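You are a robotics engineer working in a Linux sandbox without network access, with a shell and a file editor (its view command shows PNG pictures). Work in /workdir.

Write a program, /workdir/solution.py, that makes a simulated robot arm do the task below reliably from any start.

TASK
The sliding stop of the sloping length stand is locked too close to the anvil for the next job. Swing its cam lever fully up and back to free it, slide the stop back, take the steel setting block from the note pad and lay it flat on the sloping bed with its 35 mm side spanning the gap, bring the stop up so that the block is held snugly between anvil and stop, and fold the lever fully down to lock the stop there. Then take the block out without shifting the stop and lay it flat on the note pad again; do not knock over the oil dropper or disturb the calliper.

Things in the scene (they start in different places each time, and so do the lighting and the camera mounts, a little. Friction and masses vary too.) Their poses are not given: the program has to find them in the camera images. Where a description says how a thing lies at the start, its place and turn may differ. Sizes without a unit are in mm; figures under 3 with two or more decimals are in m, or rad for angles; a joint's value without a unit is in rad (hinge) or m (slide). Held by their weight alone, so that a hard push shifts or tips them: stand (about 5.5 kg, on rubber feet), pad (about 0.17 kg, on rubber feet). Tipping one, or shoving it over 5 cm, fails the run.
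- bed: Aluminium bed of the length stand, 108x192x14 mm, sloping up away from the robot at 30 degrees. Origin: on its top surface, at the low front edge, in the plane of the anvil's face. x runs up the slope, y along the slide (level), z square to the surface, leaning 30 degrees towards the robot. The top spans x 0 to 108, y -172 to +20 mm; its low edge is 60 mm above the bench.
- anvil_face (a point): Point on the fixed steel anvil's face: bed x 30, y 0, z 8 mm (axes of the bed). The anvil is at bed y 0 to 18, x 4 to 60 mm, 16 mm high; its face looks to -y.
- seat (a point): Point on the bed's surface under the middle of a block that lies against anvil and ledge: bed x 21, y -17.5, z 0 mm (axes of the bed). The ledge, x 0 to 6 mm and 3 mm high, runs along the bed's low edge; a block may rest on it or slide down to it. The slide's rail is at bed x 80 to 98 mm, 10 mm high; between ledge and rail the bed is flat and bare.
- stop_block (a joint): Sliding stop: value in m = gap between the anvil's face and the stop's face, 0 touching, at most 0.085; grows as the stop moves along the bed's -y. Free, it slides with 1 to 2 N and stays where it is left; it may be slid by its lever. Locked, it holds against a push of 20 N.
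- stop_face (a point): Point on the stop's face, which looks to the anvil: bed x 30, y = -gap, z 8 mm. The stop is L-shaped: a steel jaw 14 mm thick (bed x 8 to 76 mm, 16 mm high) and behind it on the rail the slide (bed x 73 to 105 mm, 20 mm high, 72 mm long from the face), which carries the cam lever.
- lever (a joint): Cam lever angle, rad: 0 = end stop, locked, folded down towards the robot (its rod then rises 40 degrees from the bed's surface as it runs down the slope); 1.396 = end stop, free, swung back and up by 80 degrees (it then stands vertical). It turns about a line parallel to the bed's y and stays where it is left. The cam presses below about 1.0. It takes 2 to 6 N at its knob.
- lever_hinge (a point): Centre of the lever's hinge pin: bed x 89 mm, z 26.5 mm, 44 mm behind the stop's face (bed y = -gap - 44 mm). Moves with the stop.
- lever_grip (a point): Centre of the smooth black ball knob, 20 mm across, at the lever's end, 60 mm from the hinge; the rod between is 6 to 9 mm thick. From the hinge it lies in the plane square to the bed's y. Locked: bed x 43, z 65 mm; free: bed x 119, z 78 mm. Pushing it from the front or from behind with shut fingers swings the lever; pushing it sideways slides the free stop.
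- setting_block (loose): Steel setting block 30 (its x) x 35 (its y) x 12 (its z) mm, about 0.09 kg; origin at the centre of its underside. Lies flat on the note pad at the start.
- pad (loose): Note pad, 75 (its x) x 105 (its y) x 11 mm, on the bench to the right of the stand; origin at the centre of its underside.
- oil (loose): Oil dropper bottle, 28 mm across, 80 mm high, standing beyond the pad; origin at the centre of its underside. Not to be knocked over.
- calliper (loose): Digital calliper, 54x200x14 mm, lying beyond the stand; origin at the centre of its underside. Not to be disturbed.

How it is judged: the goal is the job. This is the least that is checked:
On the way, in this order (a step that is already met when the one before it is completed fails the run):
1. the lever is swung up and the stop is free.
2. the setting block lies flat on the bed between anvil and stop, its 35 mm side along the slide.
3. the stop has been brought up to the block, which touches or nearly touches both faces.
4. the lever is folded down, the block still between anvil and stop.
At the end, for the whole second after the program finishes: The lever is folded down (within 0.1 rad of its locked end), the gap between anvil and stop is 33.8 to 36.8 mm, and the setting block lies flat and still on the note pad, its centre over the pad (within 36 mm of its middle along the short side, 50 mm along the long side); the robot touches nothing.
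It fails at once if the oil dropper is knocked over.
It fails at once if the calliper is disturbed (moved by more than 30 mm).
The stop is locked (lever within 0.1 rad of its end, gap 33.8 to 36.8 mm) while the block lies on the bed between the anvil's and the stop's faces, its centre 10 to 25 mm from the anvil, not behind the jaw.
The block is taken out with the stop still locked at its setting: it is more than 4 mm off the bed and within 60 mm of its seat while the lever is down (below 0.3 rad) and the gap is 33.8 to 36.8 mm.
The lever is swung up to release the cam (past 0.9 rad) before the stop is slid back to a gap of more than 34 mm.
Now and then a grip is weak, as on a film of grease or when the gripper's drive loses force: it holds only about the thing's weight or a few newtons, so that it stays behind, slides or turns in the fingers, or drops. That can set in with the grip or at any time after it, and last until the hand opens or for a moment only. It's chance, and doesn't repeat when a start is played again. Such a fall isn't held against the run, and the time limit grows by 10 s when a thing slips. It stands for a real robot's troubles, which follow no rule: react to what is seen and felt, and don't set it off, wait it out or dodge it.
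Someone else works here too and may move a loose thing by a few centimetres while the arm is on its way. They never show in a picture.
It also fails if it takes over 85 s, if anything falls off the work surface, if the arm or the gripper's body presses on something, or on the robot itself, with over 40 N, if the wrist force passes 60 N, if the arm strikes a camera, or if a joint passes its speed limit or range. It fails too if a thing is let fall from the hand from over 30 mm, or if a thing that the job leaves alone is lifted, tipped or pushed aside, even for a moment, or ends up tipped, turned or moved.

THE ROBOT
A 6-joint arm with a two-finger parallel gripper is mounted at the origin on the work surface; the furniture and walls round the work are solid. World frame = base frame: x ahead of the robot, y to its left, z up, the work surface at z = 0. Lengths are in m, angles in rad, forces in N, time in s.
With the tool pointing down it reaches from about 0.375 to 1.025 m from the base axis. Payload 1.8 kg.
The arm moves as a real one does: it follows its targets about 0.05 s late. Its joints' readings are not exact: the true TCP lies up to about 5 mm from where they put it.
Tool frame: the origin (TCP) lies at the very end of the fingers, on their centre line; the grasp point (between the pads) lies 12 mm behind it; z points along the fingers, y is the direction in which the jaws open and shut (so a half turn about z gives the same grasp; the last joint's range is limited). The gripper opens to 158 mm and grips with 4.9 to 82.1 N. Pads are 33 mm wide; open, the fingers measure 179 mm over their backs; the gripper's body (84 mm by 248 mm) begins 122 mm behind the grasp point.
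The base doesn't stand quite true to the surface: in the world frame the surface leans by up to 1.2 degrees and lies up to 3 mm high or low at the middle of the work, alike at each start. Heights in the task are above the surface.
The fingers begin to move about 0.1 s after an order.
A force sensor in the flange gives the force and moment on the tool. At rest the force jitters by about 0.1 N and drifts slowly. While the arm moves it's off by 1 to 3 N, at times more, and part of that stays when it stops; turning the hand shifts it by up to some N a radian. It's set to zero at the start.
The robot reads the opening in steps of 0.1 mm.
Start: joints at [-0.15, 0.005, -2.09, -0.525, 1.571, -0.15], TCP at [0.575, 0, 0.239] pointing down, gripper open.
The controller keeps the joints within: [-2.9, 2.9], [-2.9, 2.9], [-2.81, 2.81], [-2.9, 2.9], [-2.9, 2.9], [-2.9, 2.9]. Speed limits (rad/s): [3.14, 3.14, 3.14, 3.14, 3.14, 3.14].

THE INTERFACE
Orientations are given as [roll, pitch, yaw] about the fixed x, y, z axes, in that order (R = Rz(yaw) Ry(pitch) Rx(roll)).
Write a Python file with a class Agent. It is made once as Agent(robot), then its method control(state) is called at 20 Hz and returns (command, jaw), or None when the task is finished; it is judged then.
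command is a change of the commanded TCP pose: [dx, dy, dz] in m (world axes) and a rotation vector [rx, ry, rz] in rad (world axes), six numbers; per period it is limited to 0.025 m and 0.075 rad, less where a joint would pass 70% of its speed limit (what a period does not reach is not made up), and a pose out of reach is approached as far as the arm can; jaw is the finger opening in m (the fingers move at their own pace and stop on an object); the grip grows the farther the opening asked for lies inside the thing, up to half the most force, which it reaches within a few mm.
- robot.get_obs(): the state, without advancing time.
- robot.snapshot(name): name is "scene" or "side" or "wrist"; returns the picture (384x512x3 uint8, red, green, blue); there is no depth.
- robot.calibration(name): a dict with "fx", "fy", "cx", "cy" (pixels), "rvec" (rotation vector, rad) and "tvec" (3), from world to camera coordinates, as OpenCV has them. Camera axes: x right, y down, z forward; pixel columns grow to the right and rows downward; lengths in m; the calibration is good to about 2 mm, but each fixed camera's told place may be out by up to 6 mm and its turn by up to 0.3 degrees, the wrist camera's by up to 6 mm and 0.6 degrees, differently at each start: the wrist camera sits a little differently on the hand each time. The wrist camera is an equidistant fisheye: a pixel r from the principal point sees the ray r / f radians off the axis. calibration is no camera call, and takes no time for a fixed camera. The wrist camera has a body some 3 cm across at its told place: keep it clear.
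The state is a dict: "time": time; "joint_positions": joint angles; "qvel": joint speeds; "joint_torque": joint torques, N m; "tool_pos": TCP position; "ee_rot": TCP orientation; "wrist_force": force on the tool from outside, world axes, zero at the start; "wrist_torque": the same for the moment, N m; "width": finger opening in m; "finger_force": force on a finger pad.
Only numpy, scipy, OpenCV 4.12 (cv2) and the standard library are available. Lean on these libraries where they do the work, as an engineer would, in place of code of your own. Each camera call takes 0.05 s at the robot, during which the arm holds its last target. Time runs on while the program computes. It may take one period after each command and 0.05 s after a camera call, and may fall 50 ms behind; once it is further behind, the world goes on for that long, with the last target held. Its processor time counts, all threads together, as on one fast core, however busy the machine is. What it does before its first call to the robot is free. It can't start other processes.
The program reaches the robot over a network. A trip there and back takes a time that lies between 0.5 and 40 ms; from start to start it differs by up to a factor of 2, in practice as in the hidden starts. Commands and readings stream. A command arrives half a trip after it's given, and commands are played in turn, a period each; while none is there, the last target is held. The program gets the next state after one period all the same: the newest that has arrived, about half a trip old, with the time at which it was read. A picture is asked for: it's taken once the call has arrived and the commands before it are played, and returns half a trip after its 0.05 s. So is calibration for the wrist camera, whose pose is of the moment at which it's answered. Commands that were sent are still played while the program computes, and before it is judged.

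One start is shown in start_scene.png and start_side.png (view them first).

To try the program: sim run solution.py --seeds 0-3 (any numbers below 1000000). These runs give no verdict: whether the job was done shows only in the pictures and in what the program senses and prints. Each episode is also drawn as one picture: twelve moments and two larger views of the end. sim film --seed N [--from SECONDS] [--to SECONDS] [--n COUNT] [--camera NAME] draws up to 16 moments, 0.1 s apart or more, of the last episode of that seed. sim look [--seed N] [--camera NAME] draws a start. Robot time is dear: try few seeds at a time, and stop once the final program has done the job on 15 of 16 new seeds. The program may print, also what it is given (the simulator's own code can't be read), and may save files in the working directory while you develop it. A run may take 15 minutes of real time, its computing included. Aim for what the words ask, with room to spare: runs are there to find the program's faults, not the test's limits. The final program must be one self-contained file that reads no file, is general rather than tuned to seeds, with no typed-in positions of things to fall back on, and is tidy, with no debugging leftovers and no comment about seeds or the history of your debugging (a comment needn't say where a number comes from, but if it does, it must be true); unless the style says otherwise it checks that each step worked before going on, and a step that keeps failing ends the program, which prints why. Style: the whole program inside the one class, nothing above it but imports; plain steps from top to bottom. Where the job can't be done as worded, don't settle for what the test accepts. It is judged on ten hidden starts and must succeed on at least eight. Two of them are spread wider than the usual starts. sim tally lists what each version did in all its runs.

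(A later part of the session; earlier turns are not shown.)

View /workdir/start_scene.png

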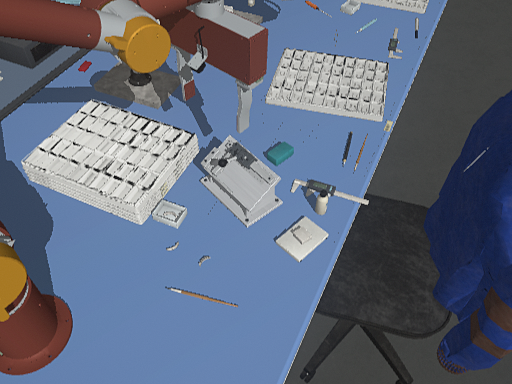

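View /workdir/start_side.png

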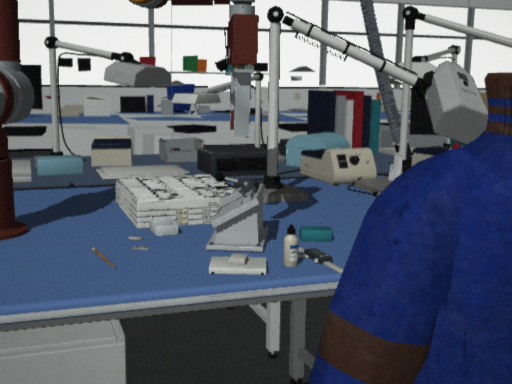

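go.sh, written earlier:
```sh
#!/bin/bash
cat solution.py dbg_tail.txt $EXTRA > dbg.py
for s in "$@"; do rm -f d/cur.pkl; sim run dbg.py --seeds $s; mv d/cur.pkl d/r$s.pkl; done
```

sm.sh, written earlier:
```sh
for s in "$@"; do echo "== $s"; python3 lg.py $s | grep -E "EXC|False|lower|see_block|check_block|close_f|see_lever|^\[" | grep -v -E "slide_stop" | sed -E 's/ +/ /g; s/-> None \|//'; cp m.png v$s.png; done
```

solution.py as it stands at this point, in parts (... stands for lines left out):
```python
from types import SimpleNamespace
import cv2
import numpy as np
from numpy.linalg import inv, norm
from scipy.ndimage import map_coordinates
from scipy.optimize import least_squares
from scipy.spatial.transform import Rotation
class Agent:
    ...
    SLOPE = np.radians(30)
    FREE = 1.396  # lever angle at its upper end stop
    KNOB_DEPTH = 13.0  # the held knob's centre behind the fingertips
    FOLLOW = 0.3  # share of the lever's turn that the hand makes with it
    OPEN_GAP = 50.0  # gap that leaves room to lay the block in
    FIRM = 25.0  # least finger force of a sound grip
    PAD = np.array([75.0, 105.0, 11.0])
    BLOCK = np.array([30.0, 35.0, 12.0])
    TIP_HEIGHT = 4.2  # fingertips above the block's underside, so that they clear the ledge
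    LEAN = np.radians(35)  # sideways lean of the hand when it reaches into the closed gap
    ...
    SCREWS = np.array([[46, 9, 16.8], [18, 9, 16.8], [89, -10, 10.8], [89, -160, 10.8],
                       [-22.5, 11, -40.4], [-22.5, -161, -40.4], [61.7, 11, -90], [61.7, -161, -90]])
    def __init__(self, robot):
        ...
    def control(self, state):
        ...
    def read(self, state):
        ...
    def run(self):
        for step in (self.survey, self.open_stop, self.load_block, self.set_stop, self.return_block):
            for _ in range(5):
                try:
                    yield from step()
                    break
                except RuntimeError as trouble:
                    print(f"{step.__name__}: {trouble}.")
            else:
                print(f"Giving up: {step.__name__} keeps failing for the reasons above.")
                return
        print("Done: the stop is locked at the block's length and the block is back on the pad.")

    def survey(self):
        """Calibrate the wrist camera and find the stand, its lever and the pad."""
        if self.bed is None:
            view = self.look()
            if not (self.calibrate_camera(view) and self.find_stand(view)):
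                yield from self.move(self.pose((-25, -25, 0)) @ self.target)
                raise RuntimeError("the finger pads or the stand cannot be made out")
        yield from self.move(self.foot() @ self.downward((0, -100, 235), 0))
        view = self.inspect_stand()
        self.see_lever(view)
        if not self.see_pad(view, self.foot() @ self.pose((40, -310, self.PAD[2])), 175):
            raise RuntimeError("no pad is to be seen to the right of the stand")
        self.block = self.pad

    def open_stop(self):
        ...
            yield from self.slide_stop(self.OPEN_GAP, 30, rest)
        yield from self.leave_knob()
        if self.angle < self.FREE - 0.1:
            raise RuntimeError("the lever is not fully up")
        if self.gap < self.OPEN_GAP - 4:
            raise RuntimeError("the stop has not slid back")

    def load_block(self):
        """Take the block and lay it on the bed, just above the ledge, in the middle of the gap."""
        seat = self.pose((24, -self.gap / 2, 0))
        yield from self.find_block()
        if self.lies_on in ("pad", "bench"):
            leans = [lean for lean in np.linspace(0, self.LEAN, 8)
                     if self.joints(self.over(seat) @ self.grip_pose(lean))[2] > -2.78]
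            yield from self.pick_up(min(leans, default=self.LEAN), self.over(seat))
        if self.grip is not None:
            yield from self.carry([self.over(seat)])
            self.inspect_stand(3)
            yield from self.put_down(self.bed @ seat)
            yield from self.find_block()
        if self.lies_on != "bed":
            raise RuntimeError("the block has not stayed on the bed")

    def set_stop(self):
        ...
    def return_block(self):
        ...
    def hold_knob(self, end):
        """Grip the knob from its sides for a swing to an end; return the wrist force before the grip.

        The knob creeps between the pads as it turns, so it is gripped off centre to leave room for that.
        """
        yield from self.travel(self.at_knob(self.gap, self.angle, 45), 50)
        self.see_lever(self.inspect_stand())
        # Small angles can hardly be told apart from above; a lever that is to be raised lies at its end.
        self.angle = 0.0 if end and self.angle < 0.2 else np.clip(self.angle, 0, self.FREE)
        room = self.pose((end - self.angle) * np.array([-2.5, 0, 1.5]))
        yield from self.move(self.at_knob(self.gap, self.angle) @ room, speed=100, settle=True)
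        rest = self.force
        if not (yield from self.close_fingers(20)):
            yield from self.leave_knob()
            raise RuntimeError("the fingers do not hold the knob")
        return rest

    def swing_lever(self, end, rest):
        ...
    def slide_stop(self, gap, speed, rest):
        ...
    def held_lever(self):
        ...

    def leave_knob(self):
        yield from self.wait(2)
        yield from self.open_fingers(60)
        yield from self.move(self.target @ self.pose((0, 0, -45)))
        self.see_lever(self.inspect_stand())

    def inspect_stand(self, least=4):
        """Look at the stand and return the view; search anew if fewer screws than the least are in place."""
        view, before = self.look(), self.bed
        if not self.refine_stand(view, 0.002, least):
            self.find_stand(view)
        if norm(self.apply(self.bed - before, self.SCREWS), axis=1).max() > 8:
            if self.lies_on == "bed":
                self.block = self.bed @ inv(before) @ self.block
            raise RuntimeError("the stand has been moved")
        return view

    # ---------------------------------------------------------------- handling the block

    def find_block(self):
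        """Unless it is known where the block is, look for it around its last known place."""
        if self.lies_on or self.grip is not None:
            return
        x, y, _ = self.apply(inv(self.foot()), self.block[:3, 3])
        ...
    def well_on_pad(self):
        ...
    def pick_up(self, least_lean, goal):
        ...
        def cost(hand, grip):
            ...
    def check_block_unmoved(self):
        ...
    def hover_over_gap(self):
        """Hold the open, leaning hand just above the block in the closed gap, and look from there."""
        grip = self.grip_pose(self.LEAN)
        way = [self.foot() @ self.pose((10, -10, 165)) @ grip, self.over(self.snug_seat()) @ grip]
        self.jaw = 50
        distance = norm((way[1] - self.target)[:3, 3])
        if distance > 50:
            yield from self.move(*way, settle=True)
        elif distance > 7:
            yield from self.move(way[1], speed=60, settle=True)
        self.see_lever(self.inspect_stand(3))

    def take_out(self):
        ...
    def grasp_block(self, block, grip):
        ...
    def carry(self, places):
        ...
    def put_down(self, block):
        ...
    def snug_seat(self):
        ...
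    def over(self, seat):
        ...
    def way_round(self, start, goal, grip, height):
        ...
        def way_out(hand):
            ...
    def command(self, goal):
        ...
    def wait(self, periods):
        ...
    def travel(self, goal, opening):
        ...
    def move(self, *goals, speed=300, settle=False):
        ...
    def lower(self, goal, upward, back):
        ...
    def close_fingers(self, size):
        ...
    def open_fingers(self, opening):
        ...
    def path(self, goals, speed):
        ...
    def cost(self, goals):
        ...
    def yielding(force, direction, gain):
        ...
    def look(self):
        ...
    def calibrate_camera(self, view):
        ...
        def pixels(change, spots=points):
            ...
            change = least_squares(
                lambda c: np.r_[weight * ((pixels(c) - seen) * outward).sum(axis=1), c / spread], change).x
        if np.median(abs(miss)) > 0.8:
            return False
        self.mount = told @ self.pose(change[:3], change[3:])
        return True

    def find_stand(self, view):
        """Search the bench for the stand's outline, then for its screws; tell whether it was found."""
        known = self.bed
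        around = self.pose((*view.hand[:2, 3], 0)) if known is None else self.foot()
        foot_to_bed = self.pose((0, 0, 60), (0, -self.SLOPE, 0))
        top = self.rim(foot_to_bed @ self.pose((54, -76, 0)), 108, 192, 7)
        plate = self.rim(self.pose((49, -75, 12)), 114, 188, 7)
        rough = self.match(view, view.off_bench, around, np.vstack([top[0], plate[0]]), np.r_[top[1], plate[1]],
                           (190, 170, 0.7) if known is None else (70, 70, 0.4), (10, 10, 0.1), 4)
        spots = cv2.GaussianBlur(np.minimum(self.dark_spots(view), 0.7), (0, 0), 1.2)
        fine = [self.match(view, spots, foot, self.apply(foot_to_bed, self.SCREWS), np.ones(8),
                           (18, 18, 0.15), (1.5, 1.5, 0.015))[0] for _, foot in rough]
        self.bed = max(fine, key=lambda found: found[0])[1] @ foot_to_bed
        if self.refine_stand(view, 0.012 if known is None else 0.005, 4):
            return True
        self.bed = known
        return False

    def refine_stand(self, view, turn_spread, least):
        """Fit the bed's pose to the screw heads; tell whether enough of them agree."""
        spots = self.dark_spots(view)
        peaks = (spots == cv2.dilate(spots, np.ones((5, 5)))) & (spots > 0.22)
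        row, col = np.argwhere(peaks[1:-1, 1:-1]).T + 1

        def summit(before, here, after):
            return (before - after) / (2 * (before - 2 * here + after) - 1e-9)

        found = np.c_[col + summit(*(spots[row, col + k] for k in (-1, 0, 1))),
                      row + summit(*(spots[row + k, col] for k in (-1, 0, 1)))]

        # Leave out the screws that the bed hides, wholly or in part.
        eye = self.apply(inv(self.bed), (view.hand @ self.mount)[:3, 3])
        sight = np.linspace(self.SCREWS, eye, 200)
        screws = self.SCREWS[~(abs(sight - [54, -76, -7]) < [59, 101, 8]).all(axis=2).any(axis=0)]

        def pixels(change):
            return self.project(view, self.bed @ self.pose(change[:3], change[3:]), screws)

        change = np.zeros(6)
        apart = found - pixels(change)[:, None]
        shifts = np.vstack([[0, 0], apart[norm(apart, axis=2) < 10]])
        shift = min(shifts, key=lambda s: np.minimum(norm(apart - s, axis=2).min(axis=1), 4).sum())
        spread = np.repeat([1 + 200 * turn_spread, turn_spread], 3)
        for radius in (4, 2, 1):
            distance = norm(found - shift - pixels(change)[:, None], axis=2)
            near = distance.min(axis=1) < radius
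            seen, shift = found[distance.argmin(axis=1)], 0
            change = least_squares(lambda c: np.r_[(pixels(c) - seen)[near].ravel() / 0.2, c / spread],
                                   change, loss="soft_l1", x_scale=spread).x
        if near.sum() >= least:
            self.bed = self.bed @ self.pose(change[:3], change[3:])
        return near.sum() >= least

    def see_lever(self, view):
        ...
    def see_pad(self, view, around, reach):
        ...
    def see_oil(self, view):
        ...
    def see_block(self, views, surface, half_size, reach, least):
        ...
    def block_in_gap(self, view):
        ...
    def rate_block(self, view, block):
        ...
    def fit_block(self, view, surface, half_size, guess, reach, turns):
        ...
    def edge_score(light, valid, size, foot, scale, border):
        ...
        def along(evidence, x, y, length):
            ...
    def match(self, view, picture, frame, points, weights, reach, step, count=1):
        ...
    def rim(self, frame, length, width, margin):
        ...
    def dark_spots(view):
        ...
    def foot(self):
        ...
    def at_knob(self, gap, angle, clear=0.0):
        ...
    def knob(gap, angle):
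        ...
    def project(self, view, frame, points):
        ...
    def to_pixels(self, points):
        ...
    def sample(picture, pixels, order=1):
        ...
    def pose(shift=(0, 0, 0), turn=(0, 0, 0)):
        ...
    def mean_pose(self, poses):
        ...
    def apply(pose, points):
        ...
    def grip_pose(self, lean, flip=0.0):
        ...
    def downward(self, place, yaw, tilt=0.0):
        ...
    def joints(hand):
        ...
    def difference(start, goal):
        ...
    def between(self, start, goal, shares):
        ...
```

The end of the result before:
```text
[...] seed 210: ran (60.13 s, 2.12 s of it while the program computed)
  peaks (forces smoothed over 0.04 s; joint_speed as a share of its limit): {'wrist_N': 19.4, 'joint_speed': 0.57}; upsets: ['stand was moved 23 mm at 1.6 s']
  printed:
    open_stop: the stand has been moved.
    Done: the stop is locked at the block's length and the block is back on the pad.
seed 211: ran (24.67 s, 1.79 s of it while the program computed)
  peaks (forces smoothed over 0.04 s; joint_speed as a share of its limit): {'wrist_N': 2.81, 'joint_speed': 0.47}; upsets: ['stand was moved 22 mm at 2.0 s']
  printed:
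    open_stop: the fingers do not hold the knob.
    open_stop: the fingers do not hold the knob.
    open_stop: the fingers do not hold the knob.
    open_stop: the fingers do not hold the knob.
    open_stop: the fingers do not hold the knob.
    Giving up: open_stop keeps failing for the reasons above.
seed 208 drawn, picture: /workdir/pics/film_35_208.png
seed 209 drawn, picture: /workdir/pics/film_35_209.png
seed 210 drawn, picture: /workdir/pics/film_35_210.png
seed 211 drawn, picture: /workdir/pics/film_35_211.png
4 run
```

```bash
cd /workdir && cat go.sh dbg_tail.txt sm.sh; ls d | head -80; ls *.py
```

View /workdir/pics/film_35_211.png

```text
#!/bin/bash
cat solution.py dbg_tail.txt $EXTRA > dbg.py
for s in "$@"; do rm -f d/cur.pkl; sim run dbg.py --seeds $s; mv d/cur.pkl d/r$s.pkl; done

import pickle, os, functools, inspect, time
np.set_printoptions(suppress=True,precision=2,linewidth=170)
Base=Agent
def _f(x):
    if isinstance(x,np.ndarray) and x.shape==(4,4): return str(np.r_[x[:3,3],Rotation.from_matrix(x[:3,:3]).as_euler('xyz',degrees=True)].round(1))
    if isinstance(x,tuple): return ' '.join(_f(y) for y in x)
    if isinstance(x,SimpleNamespace): return ''
    if isinstance(x,(float,np.floating)): return '%.2f'%x
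    return str(x)
class Agent(Base):
    def __init__(s,r):
        s.L=[];s.V=[];s.E=[];s.ph=[''];Base.__init__(s,r)
    def read(s,st): Base.read(s,st);s.t=st['time'];s.q=st['joint_positions'];s.squeeze=st['finger_force']
    def look(s):
        v=Base.look(s);s.SC=[];s.V.append(dict(t=s.t,ph='/'.join(s.ph),im=v.image.astype(np.uint8),hand=v.hand,width=v.width,mount=s.mount,bed=s.bed,pad=s.pad,grip=s.grip));s.save();return v
    def fit_block(s,*a):
        r=Base.fit_block(s,*a);s.SC.append(r[0]);return r
    def save(s):
        with open('d/cur.pkl','ab') as f: pickle.dump((s.L,s.V,s.E),f)
        s.L=[];s.V=[];s.E=[]
    def control(s,st):
        try: c=Base.control(s,st)
        except Exception: s.save();raise
        s.L.append((s.t,s.ph[-1],s.hand,s.target,s.force,s.width,s.squeeze,s.jaw,s.q,s.gap,s.angle,st['wrist_torque'],c))
        if c is None or len(s.L)>4: s.save()
        return c
def _wrap(n):
    f=getattr(Base,n)
    def note(s,t,r): s.ph.pop();s.E.append('%5.1f-%5.1f %s%s -> %s'%(t,s.t,' '*len(s.ph),n,_f(r))+(' | '+_f(s.bed) if n=='refine_stand' else ' | w=%.1f sq=%.0f'%(s.width,s.squeeze) if n=='close_fingers' else ' | gap %.1f ang %.2f'%(s.gap,s.angle) if n in('swing_lever','slide_stop','see_lever') else ' | '+_f(s.oil) if n=='see_oil' else ' | '+_f(s.pad) if n=='see_pad' else ' | '+_f(s.block)+' '+str(np.array(s.SC[-10:])) if n in('see_block','check_block_unmoved') else ' | '+_f(inv(s.bed if s.hand[2,3]>55 else s.pad)@s.hand@inv(s.grip)) if n=='lower' and s.grip is not None else ''))
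    if inspect.isgeneratorfunction(f):
        @functools.wraps(f)
        def g(s,*a,**k):
            t=s.t;s.ph.append(n);r='EXC'
            try: r=yield from f(s,*a,**k);return r
            except RuntimeError as e: r='EXC %s'%e;raise
            finally: note(s,t,r)
    else:
        @functools.wraps(f)
        def g(s,*a,**k):
            t=s.t;s.ph.append(n);r=f(s,*a,**k);note(s,t,r);return r
    setattr(Agent,n,g)
for _n,_g in list(vars(Base).items()):
    if (inspect.isgeneratorfunction(_g) and _n not in('run','insist','wait')) or _n.startswith('see_') or _n in('refine_stand','block_in_gap','rate_block','check_block_unmoved'): _wrap(_n)
for s in "$@"; do echo "== $s"; python3 lg.py $s | grep -E "EXC|False|lower|see_block|check_block|rate_|in_gap|close_f|see_lever|^\[" | grep -v -E "slide_stop" | sed -E 's/ +/ /g; s/-> None \|//'; cp m.png v$s.png; done
ba.pkl
p1_0.pkl
p1_1.pkl
r0.pkl
r100.pkl
r101.pkl
r102.pkl
r103.pkl
r104.pkl
r105.pkl
r106.pkl
r20.pkl
r21.pkl
r23.pkl
r25.pkl
r4.pkl
r6.pkl
ra0.pkl
ra25.pkl
ba.py
dbg.py
ed.py
ends.py
fg.py
fg2.py
je.py
kin.py
lg.py
lib.py
pl.py
probe0.py
probe1.py
solution.py
t2.py
tb.py
tbed.py
tg.py
tk.py
tp.py
ts.py
tv.py
v.py
```

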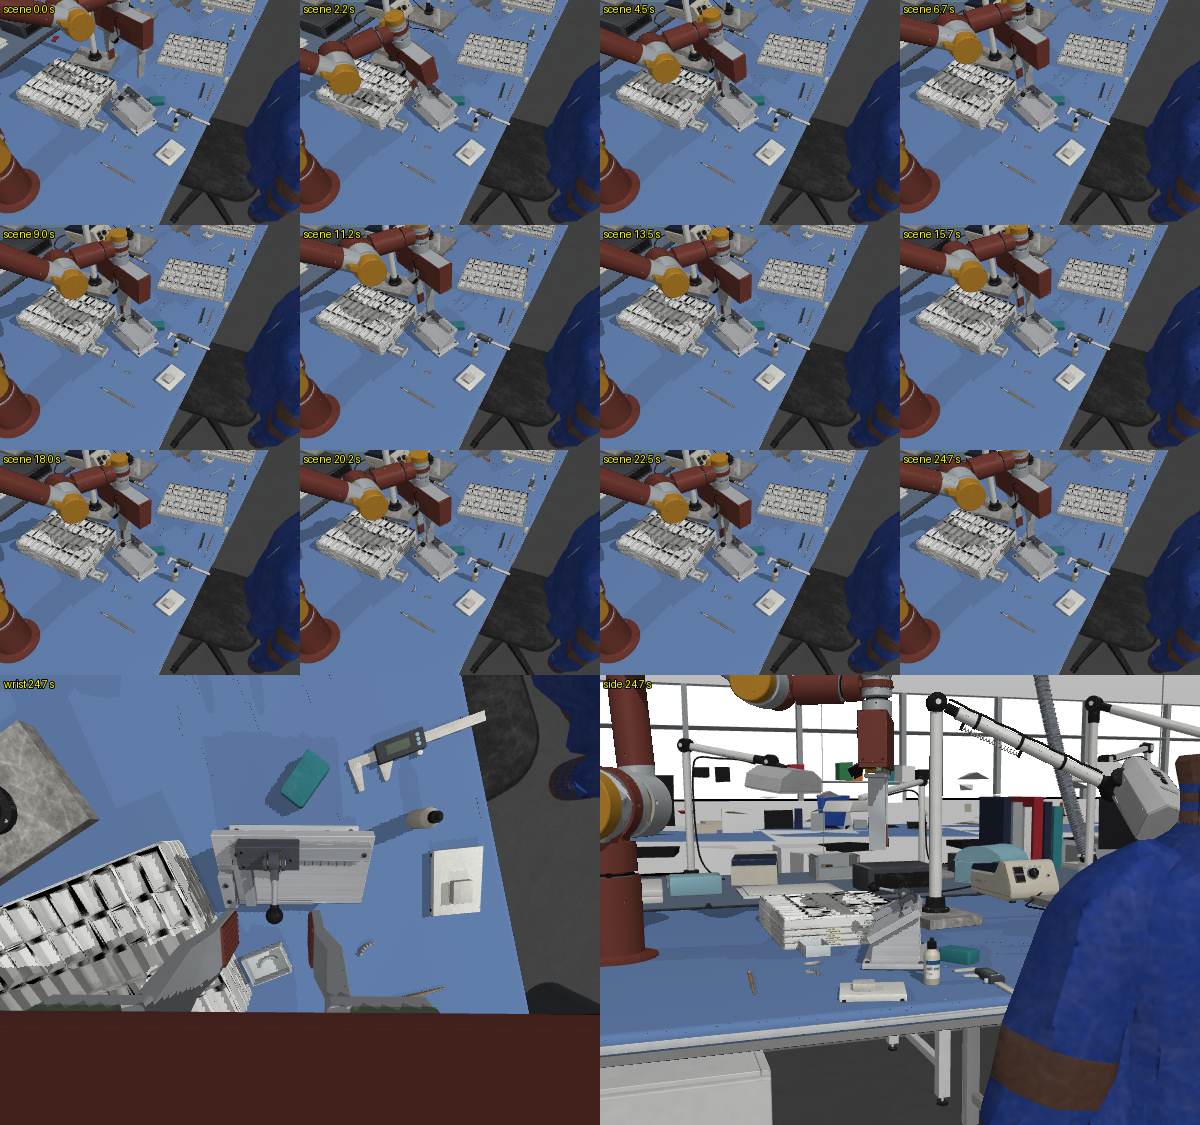

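```bash
cd /workdir && cat > short.txt <<'E'
_c=Agent.control
def _c2(s,st):
    if st['time']>8: s.save();return None
    return _c(s,st)
Agent.control=_c2
E
EXTRA=short.txt ./go.sh 211; python3 lg.py 211 | head -40; cat lib.py ts.py lg.py
```

```text
seed 211: ran (9.32 s, 0.97 s of it while the program computed)
  peaks (forces smoothed over 0.04 s; joint_speed as a share of its limit): {'wrist_N': 2.82, 'joint_speed': 0.48}; upsets: ['stand was moved 22 mm at 2.0 s']
  printed:
    open_stop: the fingers do not hold the knob.
seed 211 drawn, picture: /workdir/pics/film_36_211.png
1 run
  0.1-  0.1   refine_stand -> True | [496.   18.6  66.3   1.3 -29.9  -6.6]
  0.1-  1.2   move -> None
  1.3-  1.3   refine_stand -> False | [496.   18.6  66.3   1.3 -29.9  -6.6]
  1.3-  1.3   refine_stand -> False | [497.4  17.   66.2   1.3 -29.9  -6.6]
  1.3-  1.3   see_lever -> None | gap 16.8 ang 0.34
  1.3-  1.3   see_pad -> True | [ 506.4 -305.5   10.8   -0.     1.1  -90.7]
  0.0-  1.3  survey -> None
  1.3-  2.3     move -> None
  1.3-  2.3    travel -> None
  2.4-  2.4    refine_stand -> False | [496.   18.6  66.3   1.3 -29.9  -6.6]
  2.4-  2.4    refine_stand -> False | [517.   26.5  66.4   1.3 -29.9  -6.6]
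  2.4-  2.4    see_lever -> None | gap 8.8 ang 0.76
  2.4-  4.0    move -> None
  4.0-  4.9    close_fingers -> False | w=10.1 sq=0
  5.0-  5.3     open_fingers -> None
  5.3-  5.9     move -> None
  5.9-  5.9     refine_stand -> False | [496.   18.6  66.3   1.3 -29.9  -6.6]
  5.9-  5.9     refine_stand -> False | [517.   26.5  66.4   1.3 -29.9  -6.6]
  5.9-  5.9     see_lever -> None | gap 7.2 ang 0.90
  4.9-  5.9    leave_knob -> None
  1.3-  5.9   hold_knob -> EXC the fingers do not hold the knob
  1.3-  5.9  open_stop -> EXC the fingers do not hold the knob
  5.9-  6.5     move -> None
  5.9-  6.5    travel -> None
  6.5-  6.5    refine_stand -> False | [496.   18.6  66.3   1.3 -29.9  -6.6]
  6.5-  6.5    refine_stand -> False | [517.1  28.   66.5   1.3 -29.9  -6.6]
  6.5-  6.5    see_lever -> None | gap 7.5 ang 0.96
[-0.36 -0.19 -2.5  -0.96  1.57 -0.26] [-0.15  0.01 -2.09 -0.49  1.63 -0.15]
import pickle,numpy as np,cv2
from scipy.spatial.transform import Rotation as Ro
from scipy.optimize import least_squares
from scipy.ndimage import map_coordinates
np.set_printoptions(suppress=True,precision=2,linewidth=170)
F=347.15216753981787;C=np.array([258.2342049690973,189.45482839123045])
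def T(v):
    M=np.eye(4);M[:3,:3]=Ro.from_rotvec(v[3:6]).as_matrix();M[:3,3]=v[:3];return M
def V(M): return np.r_[M[:3,3],Ro.from_matrix(M[:3,:3]).as_rotvec()]
def Vd(M): return np.r_[M[:3,3],Ro.from_matrix(M[:3,:3]).as_rotvec(degrees=True)]
inv=np.linalg.inv
def ap(M,P): return np.asarray(P,float)@M[:3,:3].T+M[:3,3]
def proj(P):
    r=np.hypot(P[...,0],P[...,1])+1e-9
    return C+F*P[...,:2]*(np.arctan2(r,P[...,2])/r)[...,None]
def ray(u):
    d=(np.asarray(u)-C)/F;t=np.linalg.norm(d,axis=-1,keepdims=True)
    return np.concatenate([d/t*np.sin(t),np.cos(t)],-1)
def tool(st):
    M=np.eye(4);M[:3,:3]=Ro.from_euler('xyz',st['ee_rot']).as_matrix();M[:3,3]=st['tool_pos']*1e3;return M
def cam(c): return inv(T(np.r_[c['tvec']*1e3,c['rvec']]))
LL=[pickle.load(open(f'd/p1_{i}.pkl','rb')) for i in (0,1)]
X0=inv(tool(LL[0][1][3]))@cam(LL[0][1][2])
def spots(im):
    g=np.log(im.astype(np.float32).mean(2)+10)
    r=cv2.GaussianBlur(cv2.morphologyEx(cv2.GaussianBlur(g,(0,0),.7),cv2.MORPH_BLACKHAT,cv2.getStructuringElement(2,(11,11))),(0,0),1.3)
    ys,xs=np.nonzero((r==cv2.dilate(r,np.ones((5,5))))&(r>.35))
    o=[]
    for x,y in zip(xs,ys):
        if 0<x<511 and 0<y<383:
            f=lambda a,b,c:(a-c)/(2*(a-2*b+c))
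            o.append([x+f(*r[y,x-1:x+2]),y+f(*r[y-1:y+2,x])])
    return np.array(o)
def rect(im,M,z,xr,yr,s=.2):
    X,Y=np.meshgrid(np.arange(xr[1],xr[0],-s),np.arange(yr[1],yr[0],-s),indexing='ij')
    u=proj(ap(M,np.stack([X,Y,X*0+z],-1))).astype(np.float32)
    return cv2.remap(im,u[...,0],u[...,1],cv2.INTER_CUBIC)
from tv import *
from lg import load
R=[]
for k in range(36):
    a=Fake();v=a.view(cv2.imread(f'st/w{k}.png')[...,::-1],LL[0][0][3]);ok=a.calibrate_camera(v),a.find_stand(v);R.append(Vd(a.foot()))
    if not all(ok): print(k,ok)
    if k==0:
        for w in load(0)[1]:
            if 'pick' in w['ph'] or w['ph'].endswith(('find_block','return_block')): continue
            v=a.view(w['im'],LL[0][0][3]);v.hand=w['hand'];ok=a.refine_stand(v);a.see_lever(v);print(w['ph'],ok,Vd(a.foot()),a.gap,round(a.angle,2))
R=np.array(R);print(R.mean(0),R.std(0),R.min(0),R.max(0))
from lib import *
import sys
def load(s):
    L,V_,E=[],[],[]
    with open(f'd/r{s}.pkl','rb') as f:
        while True:
            try: a,b,c=pickle.load(f)
            except EOFError: break
            L+=a;V_+=b;E+=c
    return L,V_,E
if __name__=='__main__':
    L,W,E=load(sys.argv[1])
    if len(sys.argv)==2:
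        print('\n'.join(E));q=np.array([l[8] for l in L]);print(q.min(0),q.max(0))
        im=[cv2.putText(v['im'][...,::-1].copy(),'%d %.1f %s'%(i,v['t'],v['ph']),(5,375),0,.5,(0,255,255),1) for i,v in enumerate(W)]
        while len(im)%4: im.append(im[0]*0)
        cv2.imwrite('m.png',np.vstack([np.hstack(im[i:i+4]) for i in range(0,len(im),4)]))
    else:
        B=W[-1]['bed'];r=list(map(float,sys.argv[2:]))
        for l in L:
            if any(a<=l[0]<=b for a,b in zip(r[::2],r[1::2])):
                R=B[:3,:3] if l[2][2,3]>55 else np.eye(3)
                print('%.2f %-8s'%(l[0],l[1][:8]),((l[2]-B)[:3,3]@R).round(1),'e',((l[2]-l[3])[:3,3]@R).round(1),'F',(l[4]@R).round(1),'w%.1f s%.0f j%.0f g%.1f a%.2f'%(l[5],l[6],l[7],l[9] or 0,l[10] or 0))
```

```bash
cd /workdir && cat tv.py; cat > tr.py <<'E'
from tv import *
from lg import load
import sys
W=load(sys.argv[1])[1]
out=[]
for w in W[:4]:
    a=Fake();v=a.view(w['im'],LL[0][0][3]);v.hand=w['hand'];a.mount=W[1]['mount'];a.bed=W[1]['bed']
    sp=a.dark_spots(v);im=cv2.resize(w['im'][...,::-1],None,fx=4,fy=4,interpolation=cv2.INTER_CUBIC)
    pk=np.argwhere((sp==cv2.dilate(sp,np.ones((5,5))))&(sp>.15))
    for r,c in pk: cv2.putText(im,'.%d'%(sp[r,c]*100),(c*4+8,r*4),0,.4,(0,255,0))
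    P=a.project(v,a.bed,a.SCREWS)
    for p in P: cv2.circle(im,tuple((p*4+1.5).astype(int)),9,(0,0,255))
    c=(P.mean(0)*4).astype(int);out.append(cv2.getRectSubPix(im,(900,600),(float(c[0]),float(c[1]))))
cv2.imwrite('m.png',np.vstack([np.hstack(out[:2]),np.hstack(out[2:])]))
E
python3 tr.py 211
```

View /workdir/m.png

```text
from lib import *
import time
from solution import Agent
class Fake(Agent):
    def __init__(s): s.focal=np.array([F,F]);s.centre=C;s.mount=X0.copy();s.robot=s
    def snapshot(s,n): return s.im
    def get_obs(s): return s.st
    def read(s,st): s.hand=tool(st);s.width=st['width']*1e3
    def view(s,im,st): s.im=im;s.st=st;return s.look()
def box(a,v,fr,sx,sy,z): return a.project(v,fr,[[sx*i/2,sy*j/2,z] for i,j in((1,1),(1,-1),(-1,-1),(-1,1))])
def crop(a,v,b,txt,h=40,k=4):
    u=box(a,v,b,30,35,12);o=(u.mean(0)-h).astype(int)
    im=cv2.copyMakeBorder(v.image.astype(np.uint8),99,99,99,99,0)[o[1]+99:o[1]+99+2*h,o[0]+99:o[0]+99+2*h,::-1]
    z=cv2.resize(im,None,fx=k,fy=k,interpolation=cv2.INTER_CUBIC)
    for q in (u-o+.5)*k: cv2.circle(z,tuple(int(c) for c in q),2,(0,0,255),-1)
    return cv2.putText(z,txt,(3,15),0,.5,(0,160,0),2)
def tile(im,n,f):
    while len(im)%n: im.append(im[0]*0)
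    cv2.imwrite(f,np.vstack([np.hstack(im[i:i+n]) for i in range(0,len(im),n)]))
```

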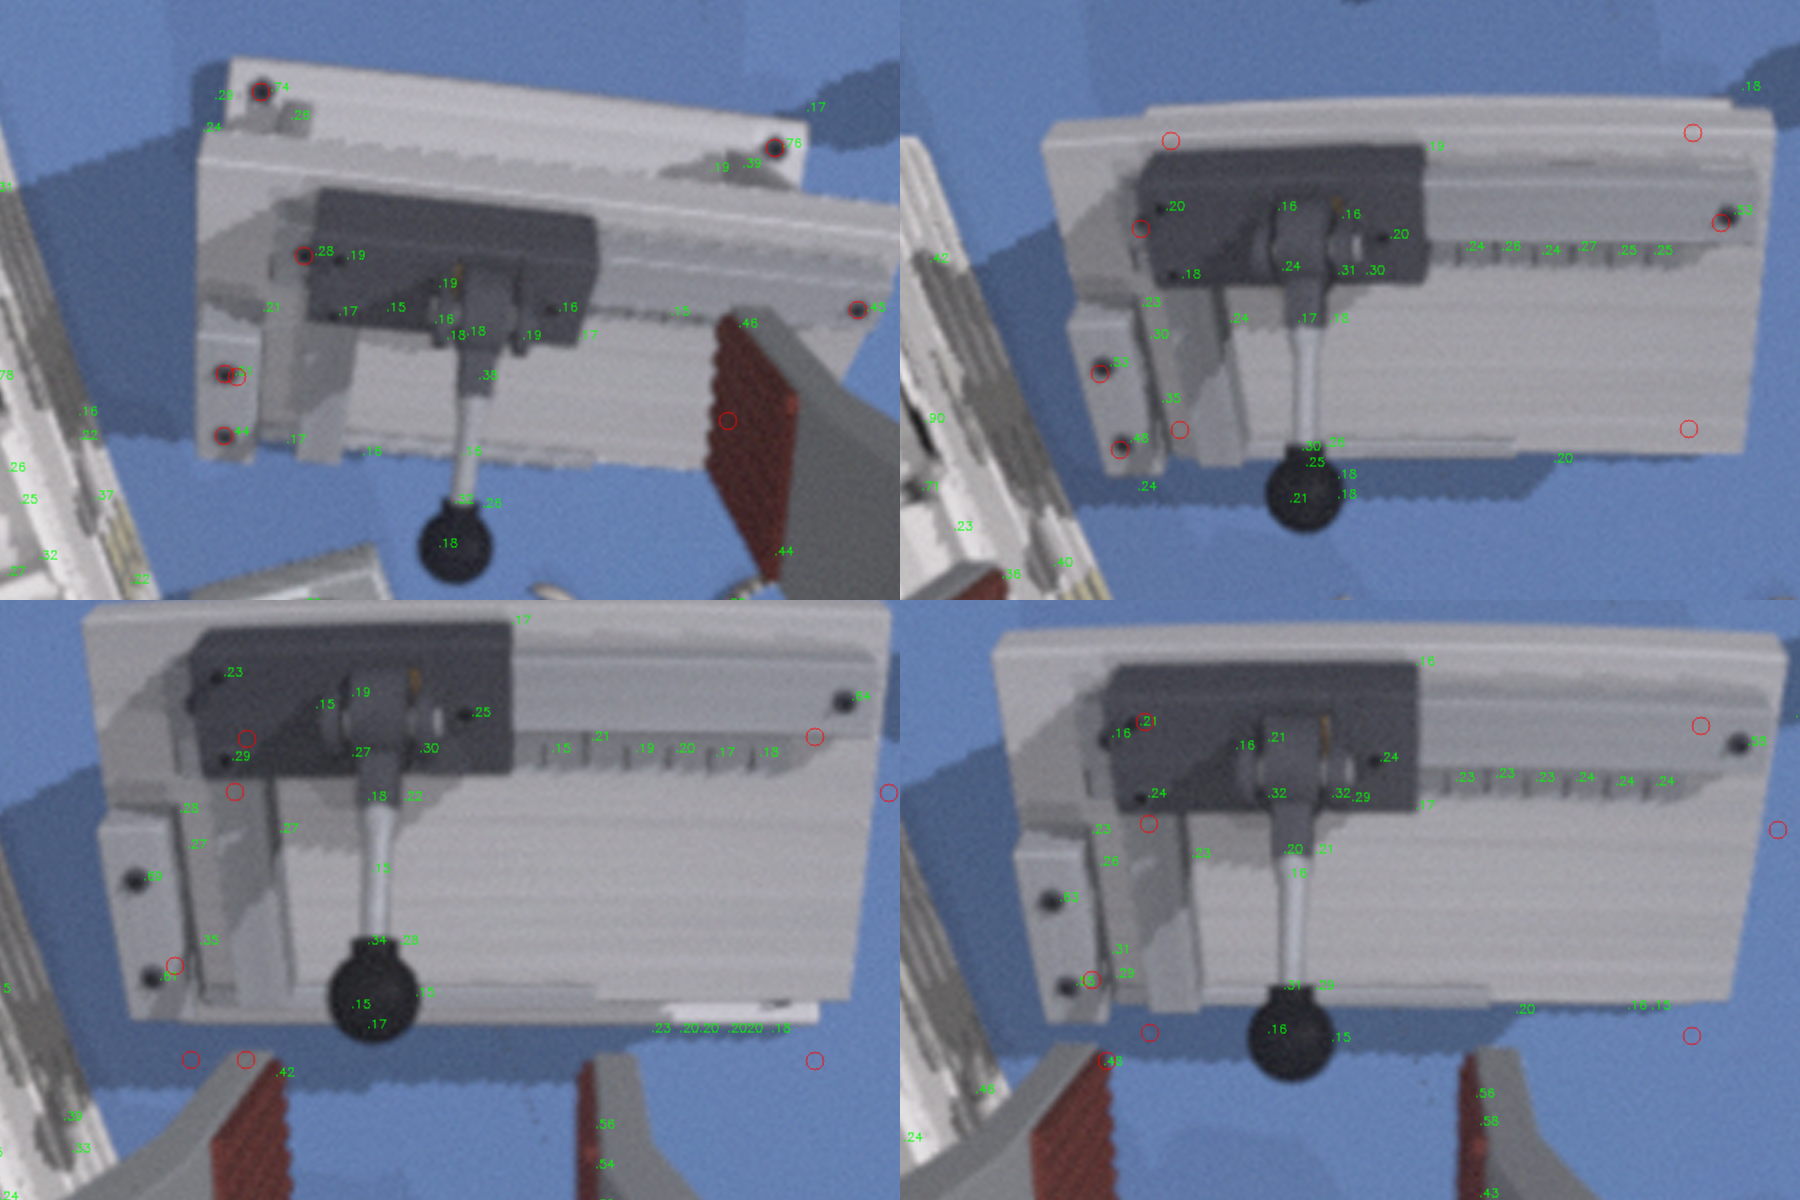

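```bash
cd /workdir && cp solution.py sol_v1.bak && cat ed.py && python3 - <<'E'
s=open('solution.py').read()
def rep(a,b,n=1):
    global s
    assert s.count(a)==n,(a,s.count(a)); s=s.replace(a,b)
old=s[s.index('    def inspect_stand'):s.index('    # ---------------------------------------------------------------- handling the block')]
rep(old,'')
rep('    def find_stand(self, view):','''    def inspect_stand(self):
        """Look at the stand and return the view; search anew if its screws are not in place."""
        view, before = self.look(), self.bed
        if not self.refine_stand(view, 0.002):
            self.find_stand(view)
        if norm(self.apply(self.bed - before, self.SCREWS), axis=1).max() > 8:
            if self.lies_on == "bed":
                self.block = self.bed @ inv(before) @ self.block
            raise RuntimeError("the stand has been moved")
        return view

    def find_stand(self, view):''')
rep('inspect_stand(3)','inspect_stand()',2)
rep('else 0.005, 4):','else 0.005):')
rep('''view, turn_spread, least):
        """Fit the bed's pose to the screw heads; tell whether enough of them agree."""''','''view, turn_spread):
        """Fit the bed's pose to the screw heads; tell whether enough of them agree.

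        Three must do if they are distinct, as the slide may cover one and the bed those of the base plate.
        """''')
rep('''        if near.sum() >= least:
            self.bed = self.bed @ self.pose(change[:3], change[3:])
        return near.sum() >= least''','''        distinct = spots[row, col][distance.argmin(axis=1)] > 0.33
        self.DBG=(spots[row, col][distance.argmin(axis=1)]*near)
        agreed = near.sum() >= 4 or (near & distinct).sum() == 3
        if agreed:
            self.bed = self.bed @ self.pose(change[:3], change[3:])
        return agreed''')
open('solution.py','w').write(s)
E
cat > ts.py <<'E'
from tv import *
for k in range(36):
    a=Fake();a.bed=None;v=a.view(cv2.imread(f'st/w{k}.png')[...,::-1],LL[0][0][3]);ok=a.calibrate_camera(v),a.find_stand(v);a.see_lever(v)
    print(k,all(ok),Vd(a.foot()),a.gap,round(a.angle,2),a.DBG)
E
python3 ts.py
cat > tm.py <<'E'
from tv import *
from lg import load
import sys
from multiprocessing import Pool
def one(s):
    cv2.setNumThreads(1);rng=np.random.default_rng(s);W=load(s)[1];out=[]
    for i,w in enumerate(W[:-1]):
        if w['bed'] is None or not w['ph'].endswith(('survey','knob','load_block','gap')): continue
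        a=Fake();v=a.view(w['im'],LL[0][0][3]);v.hand=w['hand'];a.mount=w['mount'];a.bed=w['bed']
        ok=a.refine_stand(v,.002) or a.find_stand(v);true=a.bed;foot=a.foot();d=a.DBG;res=''
        for _ in range(6):
            t=rng.uniform(0,6.3);r=rng.uniform(12,40)
            a.bed=foot@a.pose((50+r*np.cos(t),-75+r*np.sin(t),0),(0,0,rng.uniform(-.1,.1)*(_%2)))@a.pose((-50,75,0))@inv(foot)@true
            o1=a.refine_stand(v,.002);o=o1 or a.find_stand(v)
            e=np.linalg.norm(a.apply(a.bed-true,a.SCREWS[:4]),axis=1).max()
            res+=('.' if e<3 else ('R%d'%e if o1 else 'F%d'%e)) if o else '-'
        out.append('%d %d %-28s %s %-8s %s'%(s,i,w['ph'][-28:],ok,res,d))
    return '\n'.join(out)
print('\n'.join(Pool(4).map(one,[211,4,6,20,21,23,25,100,101,102,103,104,105,106])))
E
time python3 tm.py
```

```text
import re
class S:
    def __init__(s): s.t=open('solution.py').read()
    def rep(s,a,b):
        assert s.t.count(a)==1,(s.t.count(a),a)
        s.t=s.t.replace(a,b)
    def fn(s,name,b):
        i=s.t.index('    def %s('%name);m=re.search(r'\n\n    (def |@|# -----)',s.t[i:])
        s.t=s.t[:i]+b.strip('\n')+(s.t[i+m.start():] if m else '\n')
    def save(s): open('solution.py','w').write(s.t)
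0 True [493.02  20.73   6.07   1.35  -0.04  -1.7 ] 19.0 -0.04 [0.59 0.53 0.56 0.49 0.94 0.85]
1 True [496.21 -28.31   4.59   0.97  -0.04  -9.75] 19.75 -0.04 [0.42 0.4  0.3  0.34 0.7  0.56]
2 True [521.43  18.79   5.01   0.93  -0.01 -19.08] 15.0 -0.04 [0.69 0.63 0.38 0.46 0.91 0.8 ]
3 True [465.6  -31.57   5.72   0.91   0.39 -16.19] 22.75 -0.04 [0.57 0.52 0.55 0.29 0.81 0.72]
4 True [490.37  27.33   6.31   0.95   0.4  -15.8 ] 24.25 -0.02 [0.42 0.48 0.46 0.   0.93 0.72]
5 True [491.32 -15.38   6.43   1.08   0.6  -19.24] 11.25 -0.02 [0.66 0.59 0.   0.24 0.94 0.62]
6 True [533.52 -17.95   4.47   1.04   0.42 -11.96] 22.0 -0.06 [0.78 0.68 0.72 0.61]
7 True [477.98 -13.91   5.24   0.92   0.15   0.87] 23.25 -0.02 [0.59 0.58 0.6  0.53 0.94 0.91]
8 True [525.5  -32.96   4.19   0.67   0.32 -10.78] 13.0 -0.06 [0.67 0.67 0.5  0.57]
9 True [502.93   0.28   5.07   1.06  -0.53   3.28] 10.75 -0.02 [0.54 0.42 0.   0.45 0.79 0.75]
10 True [480.28 -11.93   5.3    1.08  -0.06   1.36] 17.25 -0.02 [0.54 0.49 0.51 0.47 0.93 0.64]
11 True [509.14  32.52   7.13   0.89   0.22 -16.89] 25.5 -0.04 [0.61 0.53 0.62 0.31 0.98 0.88]
12 True [506.09 -36.61   4.43   1.2    0.66 -17.58] 25.5 -0.04 [0.77 0.64 0.67 0.53 0.66 0.91]
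13 True [497.92   2.62   3.98   1.02  -0.11 -20.32] 25.25 -0.02 [0.61 0.5  0.56 0.   0.79 0.6 ]
14 True [494.17  -9.07   5.23   1.09  -0.11  -1.92] 17.75 -0.02 [0.53 0.3  0.49 0.41 0.58 0.39]
15 True [474.08   9.49   6.38   0.99   0.5  -11.56] 17.75 -0.02 [0.53 0.47 0.54 0.   0.73 0.7 ]
16 True [495.33 -61.34   4.39   0.95  -0.     1.62] 11.0 -0.02 [0.48 0.42 0.   0.35 0.77 0.64]
17 True [467.34 -33.29   5.48   0.92   0.08  -4.69] 22.25 -0.02 [0.53 0.52 0.54 0.48 1.03 0.9 ]
18 True [499.98  23.16   5.16   1.1   -0.17  -5.63] 17.75 -0.02 [0.56 0.51 0.51 0.53 0.91 0.83]
19 True [490.72  -2.38   4.44   1.18  -0.26  -6.61] 15.5 -0.02 [0.61 0.52 0.55 0.53 0.71 0.77]
20 True [428.38 -72.44   5.03   1.46   0.09   4.96] 21.5 0.0 [0.48 0.43 0.37 0.41 0.69 0.83]
21 True [568.75  36.58   5.8    0.92   0.13 -17.53] 26.25 -0.1 [0.69 0.58 0.68 0.57]
22 True [514.35  14.39   5.34   0.83  -0.32   1.33] 11.5 -0.04 [0.7  0.6  0.28 0.58 0.87 0.78]
23 True [516.14  34.94   5.92   0.99   0.23 -14.68] 21.25 -0.02 [0.66 0.54 0.6  0.56 1.01 0.81]
24 True [549.88  21.07   5.65   1.27   0.26 -18.28] 23.0 -0.08 [0.8  0.72 0.74 0.64]
25 True [462.82 -23.95   4.54   1.32  -0.22  -0.04] 12.0 -0.04 [0.52 0.5  0.35 0.57 0.97 0.89]
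26 True [527.06  -5.33   5.26   1.32   0.28 -16.28] 19.75 -0.04 [0.61 0.56 0.57 0.52 0.83 0.81]
27 True [514.03  27.17   5.21   0.82  -0.14 -15.21] 15.5 -0.04 [0.61 0.55 0.46 0.57 0.9  0.79]
28 True [498.46  -1.96   5.2    0.93  -0.36   4.12] 19.0 -0.06 [0.58 0.6  0.66 0.6  1.08 0.97]
29 True [500.91 -54.06   3.85   1.48  -0.25 -10.68] 11.75 -0.04 [0.65 0.58 0.58 0.47 0.92 0.85]
30 True [523.01  12.2    4.76   1.37  -0.34 -17.7 ] 17.25 -0.04 [0.66 0.64 0.5  0.57 0.95 0.83]
31 True [504.49 -18.28   4.55   0.91   0.41 -15.93] 26.75 -0.04 [0.67 0.53 0.67 0.49 0.87 0.72]
32 True [522.14   6.49   5.38   1.55   0.19  -3.34] 23.75 -0.04 [0.66 0.6  0.65 0.53 0.97 0.97]
33 True [504.27 -35.66   3.72   1.12  -0.08  -6.39] 14.5 -0.04 [0.58 0.54 0.42 0.47 0.78 0.71]
34 True [503.62  13.34   5.39   0.91  -0.43   2.85] 18.75 -0.06 [0.59 0.49 0.59 0.55 0.94 0.96]
35 True [478.18 -55.17   3.91   1.22  -0.12   3.06] 1.5 1.5 [0.48 0.44 0.43 0.47 0.96 0.78]
211 1 /survey                      True ......   [0.53 0.48 0.   0.54]
211 2 /open_stop/hold_knob         True ......   [0.69 0.61 0.   0.65]
211 3 en_stop/hold_knob/leave_knob True ......   [0.63 0.55 0.   0.59]
4 1 /survey                      True ......   [0.61 0.59 0.65 0.53]
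4 2 /open_stop/hold_knob         True ......   [0.84 0.75 0.84 0.67]
4 3 /open_stop/leave_knob        True ......   [0.53 0.48 0.54 0.5  1.03 0.82]
4 7 /load_block                  True ......   [0.79 0.9  0.78 0.   1.04 0.  ]
4 9 /set_stop/hold_knob          True ......   [0.55 0.52 0.51 0.53 1.04 0.74]
4 10 /set_stop/leave_knob         True ......   [0.85 0.78 0.78 0.69]
4 11 /set_stop/hover_over_gap     True ......   [0.81 0.74 0.   0.72 0.   0.81]
4 12 lock/take_out/hover_over_gap True ......   [0.79 0.73 0.   0.7  0.   0.8 ]
6 1 /survey                      True ......   [0.69 0.64 0.72 0.77]
6 2 /open_stop/hold_knob         True ......   [0.99 0.95 0.96 0.95]
6 3 /open_stop/leave_knob        True ......   [0.52 0.51 0.54 0.63 0.99 1.05]
6 7 /load_block                  True ......   [1.13 0.37 0.98 1.1  1.16 0.  ]
6 9 /set_stop/hold_knob          True ......   [0.61 0.52 0.67 0.75 0.98 1.04]
6 10 /set_stop/leave_knob         True ......   [0.98 0.96 0.92 0.95]
6 11 /set_stop/hover_over_gap     True ......   [1.14 1.08 0.   0.85 0.   1.13]
6 12 lock/take_out/hover_over_gap True ......   [1.1  1.13 0.   0.87 0.   1.13]
20 1 /survey                      True ......   [0.6  0.55 0.53 0.59]
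20 2 /survey                      True ......   [0.62 0.56 0.52 0.64]
20 3 /open_stop/hold_knob         True ......   [0.6  0.73 0.58 0.83]
20 4 /open_stop/leave_knob        True ......   [0.49 0.38 0.52 0.58 0.7  0.91]
20 8 /load_block                  True ......   [0.57 0.   0.81 0.23 0.81 0.   0.79]
20 10 /set_stop/hold_knob          True ......   [0.47 0.42 0.5  0.59 0.7  0.88]
20 11 /set_stop/leave_knob         True ......   [0.59 0.75 0.45 0.79]
20 12 /set_stop/hover_over_gap     True ......   [0.86 0.87 0.   0.68 0.   0.86]
20 13 lock/take_out/hover_over_gap True ......   [0.92 0.88 0.   0.68 0.   0.84]
21 1 /survey                      True ......   [0.66 0.58 0.59 0.65]
21 2 /open_stop/hold_knob         True ......   [0.88 0.83 0.8  0.76]
21 3 /open_stop/leave_knob        True ......   [0.51 0.46 0.43 0.61 0.9  0.95]
21 7 /load_block                  True ...R14.. [0.97 1.   0.57 0.86 0.98 1.04]
21 9 /set_stop/hold_knob          True ......   [0.54 0.48 0.56 0.59 0.89 0.98]
21 10 /set_stop/leave_knob         True ......   [0.88 0.82 0.77 0.77]
21 11 /set_stop/hover_over_gap     True ......   [0.95 0.97 0.   0.72 0.   0.9 ]
21 12 lock/take_out/hover_over_gap True ......   [0.97 0.91 0.   0.74 0.   0.89]
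23 1 /survey                      True ......   [0.63 0.59 0.56 0.67]
23 2 /survey                      True ......   [0.65 0.64 0.58 0.7 ]
23 3 /open_stop/hold_knob         True ......   [0.82 0.86 0.84 0.83]
23 4 /open_stop/leave_knob        True ......   [0.57 0.51 0.49 0.64 1.   0.99]
23 8 /load_block                  True ......   [0.96 0.64 0.83 0.96 1.1  0.  ]
23 10 /set_stop/hold_knob          True ......   [0.52 0.5  0.53 0.65 1.02 0.99]
23 11 /set_stop/leave_knob         True ......   [0.87 0.9  0.78 0.84]
23 12 /set_stop/hover_over_gap     True ......   [0.92 0.99 0.   0.72 0.   1.04]
23 13 lock/take_out/hover_over_gap True ......   [0.96 0.99 0.   0.71 0.   1.05]
25 1 /survey                      True ......   [0.65 0.61 0.   0.68]
25 2 /open_stop/hold_knob         True ......   [0.95 0.81 0.29 0.78]
25 3 /open_stop/leave_knob        True ......   [0.5  0.49 0.52 0.59 1.03 1.06]
25 7 /load_block                  True ......   [1.07 0.57 0.   0.83 1.07 1.1 ]
25 9 /set_stop/hold_knob          True ......   [0.56 0.51 0.58 0.63 0.99 1.02]
25 10 /set_stop/leave_knob         True ......   [0.89 0.81 0.8  0.83]
25 11 /set_stop/hold_knob          True ......   [0.87 0.79 0.78 0.76]
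25 12 /set_stop/leave_knob         True ......   [0.91 0.82 0.83 0.86]
25 13 /set_stop/hover_over_gap     True ......   [1.07 1.02 0.   0.74 0.   1.  ]
25 14 lock/take_out/hover_over_gap True ......   [1.04 1.02 0.   0.73 0.   0.97]
100 1 /survey                      True ......   [0.5  0.51 0.5  0.53]
100 2 /open_stop/hold_knob         True ......   [0.66 0.59 0.63 0.61]
100 3 /open_stop/leave_knob        True ......   [0.45 0.44 0.45 0.53 0.77 0.81]
100 10 /load_block                  True ......   [0.73 0.75 0.64 0.   0.75 0.82]
100 12 /set_stop/hold_knob          True ......   [0.47 0.44 0.47 0.54 0.78 0.8 ]
100 13 /set_stop/leave_knob         True ......   [0.65 0.67 0.6  0.62]
100 14 /set_stop/hover_over_gap     True ......   [0.67 0.71 0.   0.63 0.   0.65]
100 15 lock/take_out/hover_over_gap True ......   [0.68 0.72 0.   0.63 0.   0.66]
101 1 /survey                      True ......   [0.72 0.5  0.67 0.73]
101 2 /open_stop/hold_knob         True ......   [0.97 0.92 0.88 0.91]
101 3 /open_stop/leave_knob        True ......   [0.56 0.54 0.57 0.58 0.93 1.06]
101 10 /load_block                  True ......   [1.06 0.93 0.88 0.99 1.06 1.28]
101 12 /set_stop/hold_knob          True ......   [0.6  0.51 0.59 0.59 0.81 1.04]
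101 13 /set_stop/leave_knob         True ......   [0.95 0.93 0.83 0.92]
101 14 /set_stop/hover_over_gap     True ......   [0.79 1.05 0.   0.8  0.   1.24]
101 15 lock/take_out/hover_over_gap True ......   [0.83 1.04 0.   0.79 0.   1.25]
102 1 /survey                      True ......   [0.62 0.56 0.62 0.6 ]
102 2 /survey                      True ......   [0.64 0.6  0.63 0.65]
102 3 /open_stop/hold_knob         True ......   [0.85 0.81 0.82 0.8 ]
102 4 /open_stop/leave_knob        True ......   [0.56 0.45 0.64 0.56 1.   1.07]
102 8 /load_block                  True ......   [0.94 0.74 0.   0.75 0.94 1.06]
102 10 /set_stop/hold_knob          True ......   [0.54 0.45 0.58 0.61 1.01 1.05]
102 11 /set_stop/leave_knob         True ......   [0.88 0.83 0.86 0.85]
102 12 /set_stop/hover_over_gap     True ......   [0.98 0.96 0.   0.69 0.   1.  ]
102 13 lock/take_out/hover_over_gap True ......   [0.97 0.94 0.   0.68 0.   0.97]
103 1 /survey                      True ......   [0.54 0.5  0.52 0.5 ]
103 2 /survey                      True ......   [0.53 0.48 0.5  0.51]
103 3 /open_stop/hold_knob         True ......   [0.71 0.7  0.64 0.62]
103 4 /open_stop/leave_knob        True ......   [0.46 0.48 0.52 0.44 0.75 0.62]
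103 8 /load_block                  True ......   [0.65 0.68 0.66 0.   0.56 0.89]
103 10 /set_stop/hold_knob          True ......   [0.5  0.5  0.46 0.49 0.73 0.59]
103 11 /set_stop/leave_knob         True ......   [0.69 0.69 0.63 0.61]
103 12 /set_stop/hover_over_gap     True ......   [0.71 0.84 0.   0.63 0.   0.51]
103 13 lock/take_out/hover_over_gap True ......   [0.72 0.81 0.   0.63 0.   0.53]
104 1 /survey                      True ......   [0.53 0.46 0.53 0.45]
104 2 /open_stop/hold_knob         True ......   [0.63 0.6  0.63 0.52]
104 3 /open_stop/leave_knob        True ......   [0.4  0.38 0.36 0.3  0.85 0.79]
104 7 /load_block                  True ......   [0.72 0.35 0.55 0.82 0.65 0.59]
104 9 /set_stop/hold_knob          True ......   [0.32 0.36 0.34 0.35 0.84 0.81]
104 10 /set_stop/leave_knob         True ......   [0.65 0.61 0.65 0.55]
104 11 /set_stop/hover_over_gap     True ......   [0.44 0.   0.   0.63 0.67 0.56]
104 12 lock/take_out/hover_over_gap True ......   [0.43 0.   0.   0.62 0.67 0.57]
104 14 lock/take_out/hover_over_gap True ......   [0.63 0.43 0.   0.63 0.   0.59]
105 1 /survey                      True ......   [0.6  0.55 0.6  0.61]
105 2 /open_stop/hold_knob         True ......   [0.84 0.8  0.77 0.79]
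105 3 /open_stop/hold_knob         True ......   [0.86 0.79 0.79 0.79]
105 4 /open_stop/leave_knob        True ......   [0.51 0.46 0.46 0.6  0.93 0.88]
105 8 /load_block                  True .R16.... [0.99 0.   0.79 0.89 1.12 0.  ]
105 10 /set_stop/hold_knob          True ......   [0.53 0.48 0.45 0.54 0.88 0.86]
105 11 /set_stop/leave_knob         True ......   [0.87 0.79 0.79 0.8 ]
105 12 /set_stop/hover_over_gap     True ......   [0.93 0.79 0.   0.67 0.   0.9 ]
105 13 lock/take_out/hover_over_gap True ......   [0.94 0.83 0.   0.68 0.   0.87]
106 1 /survey                      True ......   [0.51 0.34 0.4  0.45]
106 2 /open_stop/hold_knob         True ......   [0.34 0.35 0.54 0.55]
106 3 /open_stop/leave_knob        True ......   [0.29 0.3  0.39 0.35 0.81 0.66]
106 10 /load_block/load_block       True ......   [0.57 0.6  0.62 0.   0.69 0.8 ]
106 12 oad_block/set_stop/hold_knob True ......   [0.   0.29 0.37 0.39 0.76 0.67]
106 13 ad_block/set_stop/leave_knob True ......   [0.37 0.31 0.63 0.56]
106 14 lock/set_stop/hover_over_gap True ......   [0.69 0.66 0.   0.74 0.   0.79]
106 15 lock/take_out/hover_over_gap True ......   [0.69 0.65 0.   0.76 0.   0.79]

real	0m19.680s
user	1m4.574s
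sys	0m0.429s
```

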